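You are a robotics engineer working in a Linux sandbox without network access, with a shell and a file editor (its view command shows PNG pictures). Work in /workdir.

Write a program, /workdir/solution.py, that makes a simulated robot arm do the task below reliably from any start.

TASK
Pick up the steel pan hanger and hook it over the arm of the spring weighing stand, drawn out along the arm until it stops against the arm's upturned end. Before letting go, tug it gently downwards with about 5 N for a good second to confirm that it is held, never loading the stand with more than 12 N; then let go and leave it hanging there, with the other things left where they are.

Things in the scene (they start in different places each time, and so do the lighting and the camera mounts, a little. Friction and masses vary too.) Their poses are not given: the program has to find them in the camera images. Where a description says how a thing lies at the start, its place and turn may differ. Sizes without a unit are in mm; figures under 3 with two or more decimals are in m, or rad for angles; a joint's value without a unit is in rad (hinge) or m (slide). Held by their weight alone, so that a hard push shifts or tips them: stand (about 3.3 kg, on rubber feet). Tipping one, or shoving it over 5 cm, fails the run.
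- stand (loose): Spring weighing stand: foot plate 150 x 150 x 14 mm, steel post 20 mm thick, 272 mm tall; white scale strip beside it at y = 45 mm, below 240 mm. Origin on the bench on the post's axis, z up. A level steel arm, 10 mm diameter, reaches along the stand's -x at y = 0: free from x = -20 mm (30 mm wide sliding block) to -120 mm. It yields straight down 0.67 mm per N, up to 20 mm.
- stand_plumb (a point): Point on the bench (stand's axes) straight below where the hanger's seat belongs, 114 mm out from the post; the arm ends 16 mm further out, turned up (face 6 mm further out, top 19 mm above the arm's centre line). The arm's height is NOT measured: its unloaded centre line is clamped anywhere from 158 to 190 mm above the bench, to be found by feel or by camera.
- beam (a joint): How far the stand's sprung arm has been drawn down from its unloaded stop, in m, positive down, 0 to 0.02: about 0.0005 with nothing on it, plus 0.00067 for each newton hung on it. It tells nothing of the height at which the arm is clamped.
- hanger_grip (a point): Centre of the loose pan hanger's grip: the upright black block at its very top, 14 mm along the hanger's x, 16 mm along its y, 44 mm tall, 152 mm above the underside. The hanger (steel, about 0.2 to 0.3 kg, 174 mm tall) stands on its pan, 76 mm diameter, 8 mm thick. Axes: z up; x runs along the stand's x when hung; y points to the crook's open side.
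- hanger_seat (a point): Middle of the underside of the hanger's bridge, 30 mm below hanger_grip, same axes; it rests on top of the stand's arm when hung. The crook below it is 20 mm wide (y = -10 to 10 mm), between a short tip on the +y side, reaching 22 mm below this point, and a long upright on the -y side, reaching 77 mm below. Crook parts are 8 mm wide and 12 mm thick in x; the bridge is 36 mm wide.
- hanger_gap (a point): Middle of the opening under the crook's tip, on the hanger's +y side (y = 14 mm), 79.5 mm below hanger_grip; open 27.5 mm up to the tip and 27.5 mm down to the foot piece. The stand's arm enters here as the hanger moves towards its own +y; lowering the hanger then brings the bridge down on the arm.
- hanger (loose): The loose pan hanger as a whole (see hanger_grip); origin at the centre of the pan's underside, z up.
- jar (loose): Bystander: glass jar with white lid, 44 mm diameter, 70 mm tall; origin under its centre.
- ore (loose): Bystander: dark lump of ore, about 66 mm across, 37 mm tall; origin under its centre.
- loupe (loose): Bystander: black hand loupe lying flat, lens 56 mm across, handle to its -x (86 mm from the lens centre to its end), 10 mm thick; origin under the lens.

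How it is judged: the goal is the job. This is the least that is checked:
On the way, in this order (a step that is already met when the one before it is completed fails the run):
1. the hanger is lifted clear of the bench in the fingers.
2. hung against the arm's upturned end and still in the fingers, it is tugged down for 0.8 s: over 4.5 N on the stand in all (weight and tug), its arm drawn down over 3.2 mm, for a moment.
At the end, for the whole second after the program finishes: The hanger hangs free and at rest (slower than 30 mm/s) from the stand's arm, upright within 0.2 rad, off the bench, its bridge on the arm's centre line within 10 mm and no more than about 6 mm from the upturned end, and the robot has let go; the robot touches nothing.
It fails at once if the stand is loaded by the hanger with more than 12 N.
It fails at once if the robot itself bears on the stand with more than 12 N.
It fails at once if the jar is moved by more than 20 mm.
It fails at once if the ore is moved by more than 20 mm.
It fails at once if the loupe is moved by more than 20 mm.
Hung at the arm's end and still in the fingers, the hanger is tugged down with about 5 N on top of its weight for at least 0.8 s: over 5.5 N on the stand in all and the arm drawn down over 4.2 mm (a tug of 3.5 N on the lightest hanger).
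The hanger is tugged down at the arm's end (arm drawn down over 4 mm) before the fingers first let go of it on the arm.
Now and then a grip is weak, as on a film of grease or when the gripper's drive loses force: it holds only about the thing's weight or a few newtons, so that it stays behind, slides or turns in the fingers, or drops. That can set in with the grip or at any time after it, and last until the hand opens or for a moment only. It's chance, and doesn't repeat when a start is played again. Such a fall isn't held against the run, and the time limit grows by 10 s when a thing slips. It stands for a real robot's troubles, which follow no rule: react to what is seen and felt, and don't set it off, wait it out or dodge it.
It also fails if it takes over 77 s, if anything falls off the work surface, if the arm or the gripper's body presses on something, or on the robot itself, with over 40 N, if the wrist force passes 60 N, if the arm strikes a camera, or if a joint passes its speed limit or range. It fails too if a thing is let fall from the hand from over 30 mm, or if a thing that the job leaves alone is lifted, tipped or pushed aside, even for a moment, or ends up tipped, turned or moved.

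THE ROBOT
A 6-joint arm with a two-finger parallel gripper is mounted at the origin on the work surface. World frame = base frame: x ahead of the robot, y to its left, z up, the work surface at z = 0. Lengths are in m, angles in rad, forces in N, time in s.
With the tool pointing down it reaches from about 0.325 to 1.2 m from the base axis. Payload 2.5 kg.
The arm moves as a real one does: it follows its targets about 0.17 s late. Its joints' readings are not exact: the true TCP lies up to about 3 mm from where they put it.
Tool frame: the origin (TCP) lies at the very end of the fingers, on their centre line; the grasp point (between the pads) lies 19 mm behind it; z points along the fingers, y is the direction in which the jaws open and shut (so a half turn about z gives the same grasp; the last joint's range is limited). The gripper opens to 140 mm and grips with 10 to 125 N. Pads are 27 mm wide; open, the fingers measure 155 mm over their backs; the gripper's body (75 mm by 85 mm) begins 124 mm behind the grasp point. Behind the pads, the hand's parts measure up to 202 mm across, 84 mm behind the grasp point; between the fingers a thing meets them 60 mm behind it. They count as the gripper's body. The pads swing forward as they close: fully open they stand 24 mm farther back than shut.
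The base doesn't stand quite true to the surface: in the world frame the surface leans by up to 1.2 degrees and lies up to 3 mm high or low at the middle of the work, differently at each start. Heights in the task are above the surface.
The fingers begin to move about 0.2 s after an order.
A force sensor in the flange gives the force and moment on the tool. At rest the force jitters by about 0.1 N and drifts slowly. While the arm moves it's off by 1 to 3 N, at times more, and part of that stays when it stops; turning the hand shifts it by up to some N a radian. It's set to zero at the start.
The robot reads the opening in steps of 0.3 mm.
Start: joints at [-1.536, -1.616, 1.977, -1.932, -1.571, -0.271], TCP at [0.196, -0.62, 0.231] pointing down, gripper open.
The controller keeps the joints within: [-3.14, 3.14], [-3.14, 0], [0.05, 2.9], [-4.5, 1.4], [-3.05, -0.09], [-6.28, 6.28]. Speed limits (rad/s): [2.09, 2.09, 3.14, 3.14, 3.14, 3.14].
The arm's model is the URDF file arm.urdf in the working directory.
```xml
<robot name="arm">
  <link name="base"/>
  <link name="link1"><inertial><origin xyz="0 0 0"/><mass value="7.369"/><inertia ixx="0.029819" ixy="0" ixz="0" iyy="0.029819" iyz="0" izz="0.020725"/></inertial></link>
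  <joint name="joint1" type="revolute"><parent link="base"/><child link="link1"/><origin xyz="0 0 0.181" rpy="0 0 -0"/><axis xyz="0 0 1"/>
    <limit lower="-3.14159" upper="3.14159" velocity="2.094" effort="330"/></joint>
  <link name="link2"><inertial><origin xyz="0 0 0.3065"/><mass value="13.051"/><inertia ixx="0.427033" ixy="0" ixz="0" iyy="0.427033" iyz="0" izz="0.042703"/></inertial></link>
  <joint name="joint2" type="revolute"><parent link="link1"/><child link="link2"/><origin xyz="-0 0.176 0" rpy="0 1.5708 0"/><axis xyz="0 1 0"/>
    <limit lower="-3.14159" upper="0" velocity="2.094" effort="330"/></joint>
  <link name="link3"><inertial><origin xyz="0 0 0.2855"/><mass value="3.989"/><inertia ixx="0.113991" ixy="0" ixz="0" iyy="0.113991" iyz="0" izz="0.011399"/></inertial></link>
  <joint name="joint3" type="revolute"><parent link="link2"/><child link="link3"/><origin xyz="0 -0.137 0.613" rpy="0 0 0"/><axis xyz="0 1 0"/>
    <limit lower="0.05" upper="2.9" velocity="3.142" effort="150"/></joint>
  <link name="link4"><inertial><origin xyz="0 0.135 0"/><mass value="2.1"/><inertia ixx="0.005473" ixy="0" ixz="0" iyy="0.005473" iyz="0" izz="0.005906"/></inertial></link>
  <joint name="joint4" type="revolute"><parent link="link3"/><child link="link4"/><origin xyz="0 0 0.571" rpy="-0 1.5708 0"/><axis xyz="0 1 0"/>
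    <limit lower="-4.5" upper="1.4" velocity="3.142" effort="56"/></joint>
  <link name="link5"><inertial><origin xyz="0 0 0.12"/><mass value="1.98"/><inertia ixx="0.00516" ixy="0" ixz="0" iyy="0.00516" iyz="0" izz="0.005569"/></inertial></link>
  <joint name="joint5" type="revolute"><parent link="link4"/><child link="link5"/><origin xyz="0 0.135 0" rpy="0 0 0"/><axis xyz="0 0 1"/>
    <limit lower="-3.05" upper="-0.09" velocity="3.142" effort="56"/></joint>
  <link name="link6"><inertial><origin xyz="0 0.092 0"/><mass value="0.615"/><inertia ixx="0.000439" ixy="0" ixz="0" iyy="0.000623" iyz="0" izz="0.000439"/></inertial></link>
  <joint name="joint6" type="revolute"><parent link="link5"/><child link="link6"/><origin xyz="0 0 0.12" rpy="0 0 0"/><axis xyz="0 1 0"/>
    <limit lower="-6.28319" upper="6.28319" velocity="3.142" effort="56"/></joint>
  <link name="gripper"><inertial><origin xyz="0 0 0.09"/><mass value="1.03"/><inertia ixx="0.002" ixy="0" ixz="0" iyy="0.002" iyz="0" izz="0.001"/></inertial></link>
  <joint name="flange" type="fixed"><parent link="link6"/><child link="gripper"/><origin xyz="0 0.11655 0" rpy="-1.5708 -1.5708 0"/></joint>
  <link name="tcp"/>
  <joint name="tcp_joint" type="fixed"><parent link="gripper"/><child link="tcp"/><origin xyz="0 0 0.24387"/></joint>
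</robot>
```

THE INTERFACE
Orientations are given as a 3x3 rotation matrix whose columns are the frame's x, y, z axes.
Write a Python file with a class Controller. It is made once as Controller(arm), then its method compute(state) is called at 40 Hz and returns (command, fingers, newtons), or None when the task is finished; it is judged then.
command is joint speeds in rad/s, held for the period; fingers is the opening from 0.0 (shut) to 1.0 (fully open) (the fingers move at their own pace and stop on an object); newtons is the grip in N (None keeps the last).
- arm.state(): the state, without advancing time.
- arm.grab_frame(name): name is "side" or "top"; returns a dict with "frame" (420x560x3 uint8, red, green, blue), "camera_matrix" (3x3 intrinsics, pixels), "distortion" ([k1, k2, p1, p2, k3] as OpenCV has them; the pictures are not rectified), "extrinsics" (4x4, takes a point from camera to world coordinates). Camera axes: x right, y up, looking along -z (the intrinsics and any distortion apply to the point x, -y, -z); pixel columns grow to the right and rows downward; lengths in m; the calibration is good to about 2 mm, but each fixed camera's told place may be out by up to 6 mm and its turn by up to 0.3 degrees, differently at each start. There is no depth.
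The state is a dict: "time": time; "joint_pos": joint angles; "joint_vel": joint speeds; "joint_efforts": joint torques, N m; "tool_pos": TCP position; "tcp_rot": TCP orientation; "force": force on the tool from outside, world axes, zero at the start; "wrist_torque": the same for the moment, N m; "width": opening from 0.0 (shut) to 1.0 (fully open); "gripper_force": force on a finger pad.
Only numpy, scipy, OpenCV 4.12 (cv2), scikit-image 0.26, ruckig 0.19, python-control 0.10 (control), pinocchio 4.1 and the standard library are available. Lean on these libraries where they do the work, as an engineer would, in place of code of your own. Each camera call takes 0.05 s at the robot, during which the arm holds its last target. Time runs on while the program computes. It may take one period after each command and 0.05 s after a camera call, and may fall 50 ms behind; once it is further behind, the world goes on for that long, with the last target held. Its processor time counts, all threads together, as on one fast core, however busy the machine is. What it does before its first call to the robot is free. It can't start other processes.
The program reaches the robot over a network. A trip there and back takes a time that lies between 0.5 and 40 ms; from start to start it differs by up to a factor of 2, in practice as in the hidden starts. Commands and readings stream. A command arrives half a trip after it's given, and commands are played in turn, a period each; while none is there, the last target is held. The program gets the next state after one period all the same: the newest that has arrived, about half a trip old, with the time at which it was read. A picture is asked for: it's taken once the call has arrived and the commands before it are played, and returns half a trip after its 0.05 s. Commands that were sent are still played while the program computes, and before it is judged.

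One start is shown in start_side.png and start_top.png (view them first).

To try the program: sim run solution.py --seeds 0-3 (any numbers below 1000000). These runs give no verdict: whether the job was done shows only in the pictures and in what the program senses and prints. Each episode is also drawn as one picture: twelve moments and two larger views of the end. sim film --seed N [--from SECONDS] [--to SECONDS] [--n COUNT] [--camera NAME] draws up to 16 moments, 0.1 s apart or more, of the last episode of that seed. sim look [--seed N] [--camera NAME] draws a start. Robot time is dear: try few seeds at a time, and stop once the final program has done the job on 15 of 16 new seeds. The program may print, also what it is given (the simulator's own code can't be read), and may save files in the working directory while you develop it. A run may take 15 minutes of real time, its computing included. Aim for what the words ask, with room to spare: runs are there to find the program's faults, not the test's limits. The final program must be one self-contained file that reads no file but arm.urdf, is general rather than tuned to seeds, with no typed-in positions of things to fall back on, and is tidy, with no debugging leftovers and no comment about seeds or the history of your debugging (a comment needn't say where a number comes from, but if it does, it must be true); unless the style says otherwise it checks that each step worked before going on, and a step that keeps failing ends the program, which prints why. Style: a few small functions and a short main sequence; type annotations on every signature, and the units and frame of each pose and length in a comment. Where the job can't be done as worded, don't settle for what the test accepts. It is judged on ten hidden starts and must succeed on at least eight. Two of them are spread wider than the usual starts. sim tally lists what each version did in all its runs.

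View /workdir/start_side.png

View /workdir/start_top.png

```bash
cd /workdir; ls -la; sim --help; sim run --help; sim look --help; sim film --help; nproc; python -V
```

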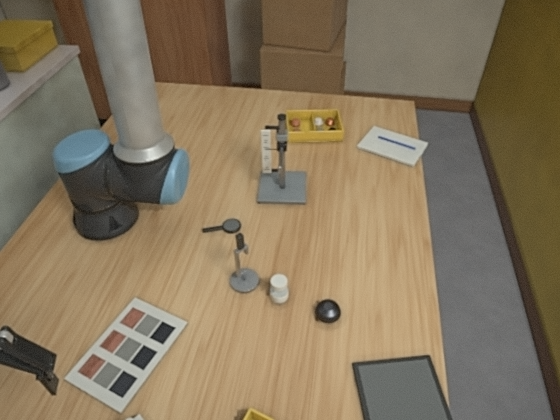

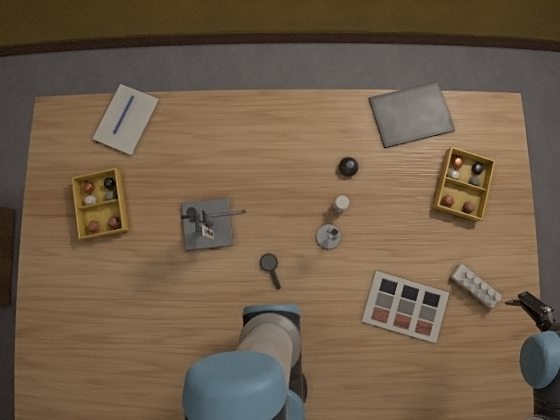

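```text
total 620
drwxr-xr-x  3 agent agent   4096 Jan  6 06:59 .
drwxr-xr-x 23 root  root    4096 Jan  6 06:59 ..
-rw-r--r--  1 agent agent   2862 Jan  1  1970 arm.urdf
drwxr-xr-x  2 agent agent   4096 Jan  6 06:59 pics
-rw-r--r--  1 agent agent 318970 Jan  1  1970 start_side.png
-rw-r--r--  1 agent agent 296503 Jan  1  1970 start_top.png
usage: sim [-h] {run,look,film,tally} ...

positional arguments:
  {run,look,film,tally}

options:
  -h, --help            show this help message and exit
usage: sim run [-h] [--seeds SEEDS] [--film] program

positional arguments:
  program

options:
  -h, --help     show this help message and exit
  --seeds SEEDS
  --film
usage: sim look [-h] [--seed SEED] [--camera CAMERA]

options:
  -h, --help       show this help message and exit
  --seed SEED
  --camera CAMERA
usage: sim film [-h] [--seed SEED] [--from START] [--to STOP] [--n N]
                [--camera CAMERA]

options:
  -h, --help       show this help message and exit
  --seed SEED
  --from START
  --to STOP
  --n N
  --camera CAMERA
4
Python 3.13.15
```

```bash
cd /workdir; ls pics; time sim look --seed 1; sim look --seed 2 --camera top; ls -la pics; sim tally
cat > grab.py <<'E'
import numpy as np, pickle, time, os
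class Controller:
    def __init__(s, arm):
        s.arm=arm
    def compute(s, st):
        d={n:[s.arm.grab_frame(n) for _ in range(4)] for n in ('side','top')}
        d['state']=st
        os.makedirs('data',exist_ok=True)
        k=len(os.listdir('data'))
        pickle.dump(d,open(f'data/{k}_{os.getpid()}.pkl','wb'))
        np.set_printoptions(precision=4,suppress=True)
        for n in ('side','top'):
            f=d[n][0]; print(n,f['camera_matrix'],f['distortion'],f['extrinsics'])
        print(st)
        return None
E
time sim run grab.py --seeds 0-1; ls data pics
```

```text
picture: /workdir/pics/look_1.png
picture: /workdir/pics/look_2.png
total 616
drwxr-xr-x 2 agent agent   4096 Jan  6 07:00 .
drwxr-xr-x 3 agent agent   4096 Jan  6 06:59 ..
-rw-r--r-- 1 agent agent 325992 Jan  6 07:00 look_1.png
-rw-r--r-- 1 agent agent 292863 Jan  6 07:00 look_2.png
no runs yet
seed 0: ran (1.76 s)
  peaks (forces smoothed over 0.04 s; joint_speed as a share of its limit): {'wrist_N': 0.08, 'joint_speed': 0.0}
  printed:
    side [[438.0921   0.     282.8577]
     [  0.     438.0921 209.3567]
     [  0.       0.       1.    ]] [-0.0573  0.      0.      0.      0.    ] [[ 0.9876 -0.1107  0.1109  0.6838]
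     [ 0.1565  0.6614 -0.7335 -0.8537]
     [ 0.0078  0.7418  0.6706  0.895 ]
     [ 0.      0.      0.      1.    ]]
    top [[410.8688   0.     277.33  ]
     [  0.     410.8688 205.8807]
     [  0.       0.       1.    ]] [-0.1198  0.      0.      0.      0.    ] [[-0.0073  0.9849 -0.173   0.3594]
     [-0.9999 -0.0088 -0.0079 -0.0316]
     [-0.0093  0.173   0.9849  1.2577]
     [ 0.      0.      0.      1.    ]]
    {'time': 0.0, 'joint_pos': array([-1.536 , -1.6163,  1.9774, -1.9319, -1.5708, -0.271 ]), 'joint_vel': array([ 0.0014, -0.0008, -0.0022, -0.001 , -0.0017,  0.0002]), 'joint_efforts': array([ -0.3218, -39.1616, -44.8094,  -4.3407,  -0.0087,   0.019 ]), 'tool_pos': array([ 0.1957, -0.6199,  0.2312]), 'tcp_rot': array([[ 0.3011, -0.9536, -0.    ],
           [-0.9536, -0.3011, -0.    ],
           [ 0.    ,  0.    , -1.    ]]), 'force': array([0., 0., 0.]), 'wrist_torque': array([-0.    , -0.0004,  0.0003]), 'gripper_force': 0.0, 'width': 1.0005357142857143}
seed 1: ran (1.77 s)
  peaks (forces smoothed over 0.04 s; joint_speed as a share of its limit): {'wrist_N': 0.05, 'joint_speed': 0.0}
  printed:
    side [[438.0921   0.     282.8577]
     [  0.     438.0921 209.3567]
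     [  0.       0.       1.    ]] [-0.0573  0.      0.      0.      0.    ] [[ 0.9905 -0.0637  0.122   0.6982]
     [ 0.1323  0.6845 -0.7169 -0.8284]
     [-0.0378  0.7262  0.6864  0.9146]
     [ 0.      0.      0.      1.    ]]
    top [[410.8688   0.     277.33  ]
     [  0.     410.8688 205.8807]
     [  0.       0.       1.    ]] [-0.1198  0.      0.      0.      0.    ] [[-0.0199  0.986  -0.1654  0.3627]
     [-0.9998 -0.0201  0.0004 -0.0057]
     [-0.0029  0.1654  0.9862  1.2794]
     [ 0.      0.      0.      1.    ]]
    {'time': 0.0, 'joint_pos': array([-1.536 , -1.6163,  1.9774, -1.9319, -1.5708, -0.271 ]), 'joint_vel': array([-0.0004,  0.0005, -0.0017, -0.0003,  0.0029,  0.0016]), 'joint_efforts': array([  0.7509, -40.1494, -44.5751,  -4.3061,   0.0827,   0.044 ]), 'tool_pos': array([ 0.1957, -0.6199,  0.2312]), 'tcp_rot': array([[ 0.3011, -0.9536, -0.    ],
           [-0.9536, -0.3011, -0.    ],
           [ 0.    ,  0.    , -1.    ]]), 'force': array([0., 0., 0.]), 'wrist_torque': array([0.0051, 0.0034, 0.0019]), 'gripper_force': 0.0, 'width': 1.0005357142857143}
2 run
data:
0_1050.pkl
1_1049.pkl

pics:
look_1.png
look_2.png

real	0m11.871s
user	0m0.029s
sys	0m0.008s

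real	0m13.968s
user	0m0.025s
sys	0m0.012s
```

```bash
cd /workdir; cat > crop.py <<'E'
import pickle,glob,cv2,numpy as np
for i,p in enumerate(sorted(glob.glob('data/*.pkl'))):
    d=pickle.load(open(p,'rb'))
    ims=[]
    for n in('side','top'):
        fs=np.array([f['frame'] for f in d[n]]).astype(float)
        print(n,fs.std(0,ddof=1).mean())
        m=fs.mean(0)[...,::-1].astype(np.uint8)
        c=m[90:340,170:400] if n=='side' else m[100:350,160:390]
        ims.append(cv2.resize(c,None,fx=4,fy=4,interpolation=cv2.INTER_CUBIC))
    cv2.imwrite(f'pics/c{i}.png',np.hstack(ims))
E
python crop.py
```

View /workdir/pics/c0.png

View /workdir/pics/c1.png

```text
side 2.2222625537117002
top 1.373407592742974
side 2.051863592841427
top 1.348755235538194
```

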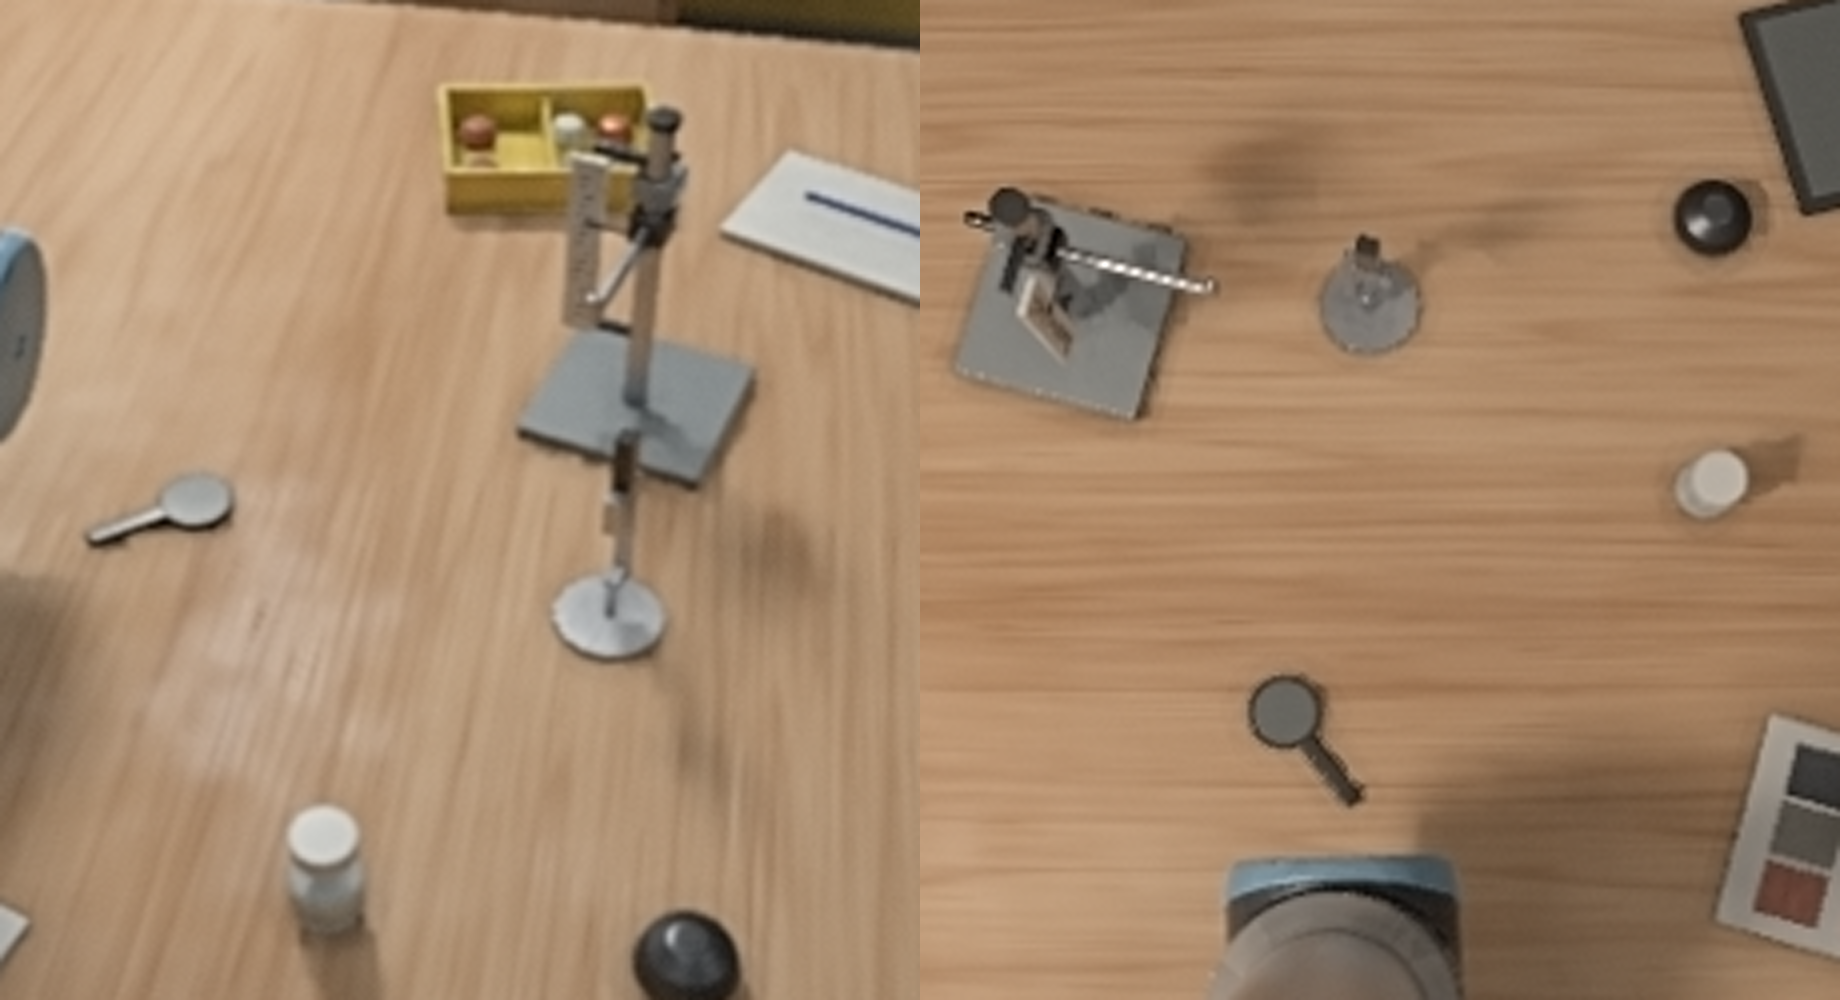

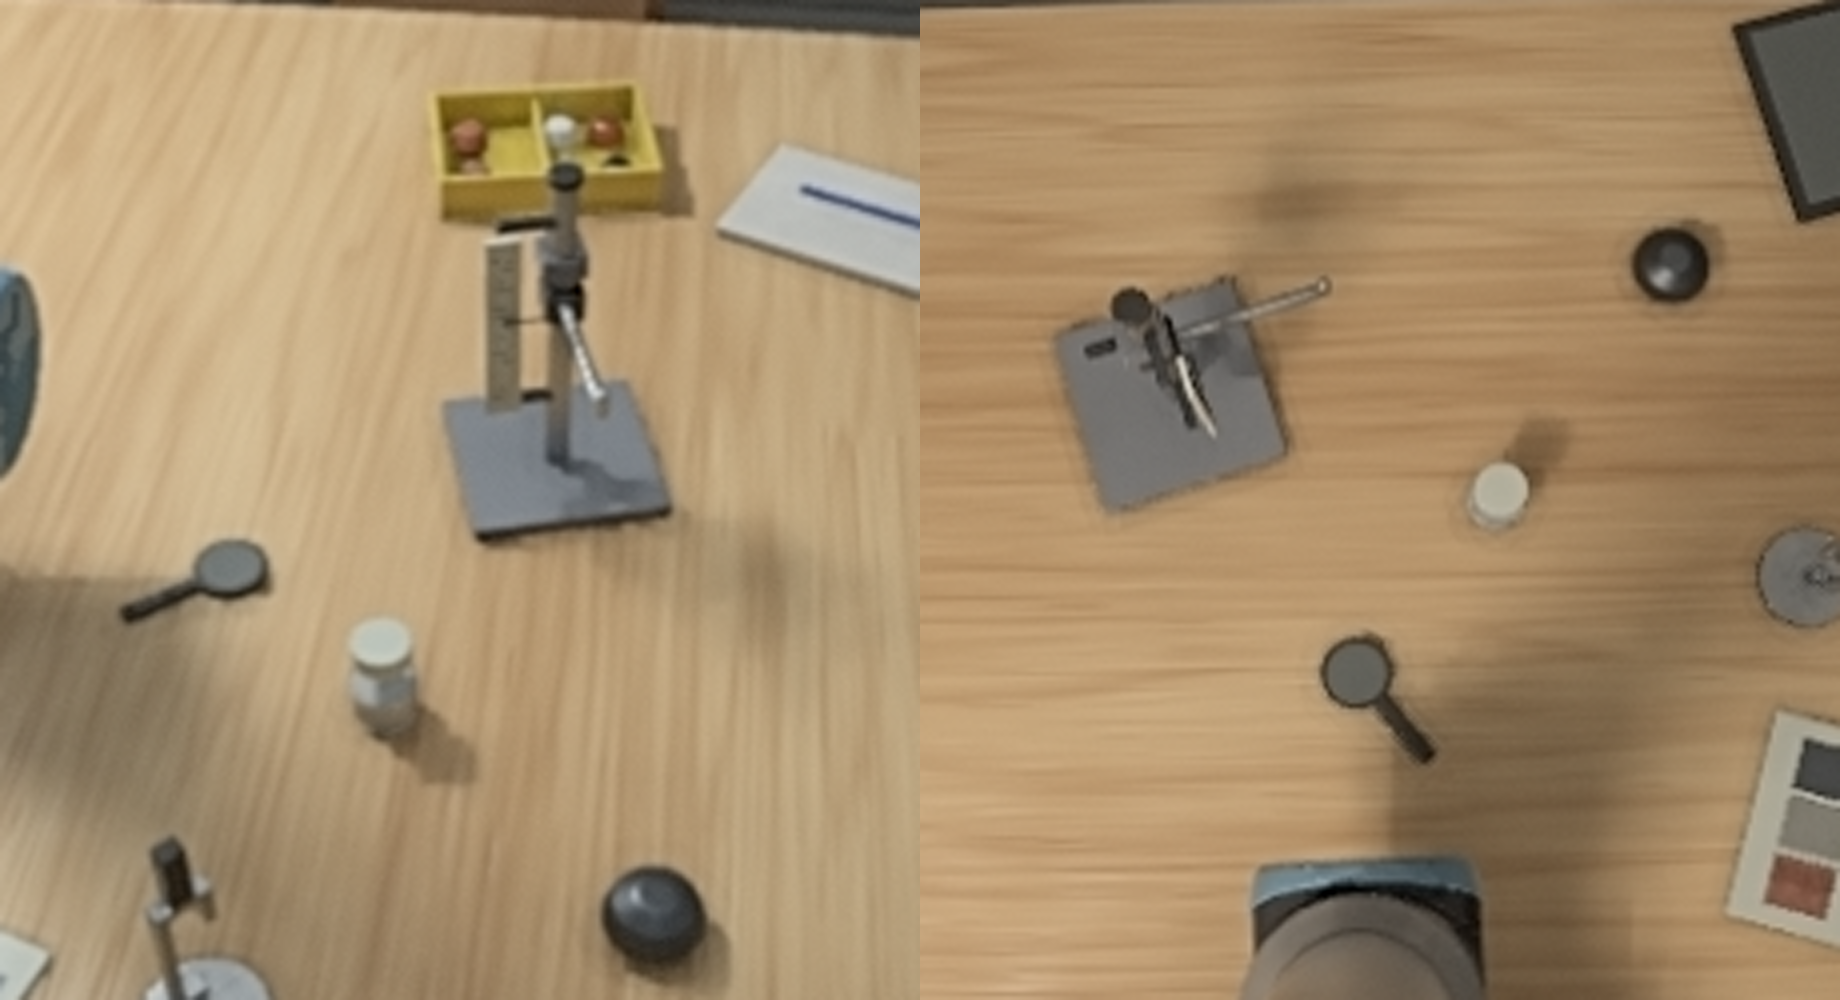

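```bash
cd /workdir; sed -i '/set_printoptions/,/print(st)/d' grab.py; sed -i 's/k=len.*/k=int(time.time()*1000)%10**8/' grab.py; sim run grab.py --seeds 2-19 | grep -c ran; ls data
cat > mont.py <<'E'
import pickle,glob,cv2,numpy as np
P=sorted(glob.glob('data/*.pkl'))
for n in('side','top'):
    ims=[]
    for i,p in enumerate(P):
        d=pickle.load(open(p,'rb'))
        fs=np.array([f['frame'] for f in d[n]]).astype(float)
        m=fs.mean(0)[...,::-1].astype(np.uint8)
        c=(m[60:400,110:460] if n=='side' else m[60:350,100:470]).copy()
        cv2.putText(c,str(i),(5,20),0,.6,(0,0,255),2)
        ims.append(c)
    cv2.imwrite(f'pics/m_{n}.png',np.vstack([np.hstack(ims[k:k+5]) for k in range(0,20,5)]))
E
python mont.py
```

View /workdir/pics/m_side.png

View /workdir/pics/m_top.png

```text
18
0_1050.pkl
18868804_1747.pkl
18870360_1751.pkl
18870743_1753.pkl
18870812_1752.pkl
18876989_3125.pkl
18879585_3144.pkl
18879906_3147.pkl
18880576_3150.pkl
18884361_4040.pkl
18886794_4536.pkl
18887382_4540.pkl
18888784_4604.pkl
18891296_5359.pkl
18894046_5854.pkl
18894602_5937.pkl
18896814_6170.pkl
18898098_6651.pkl
18900632_7172.pkl
1_1049.pkl
```

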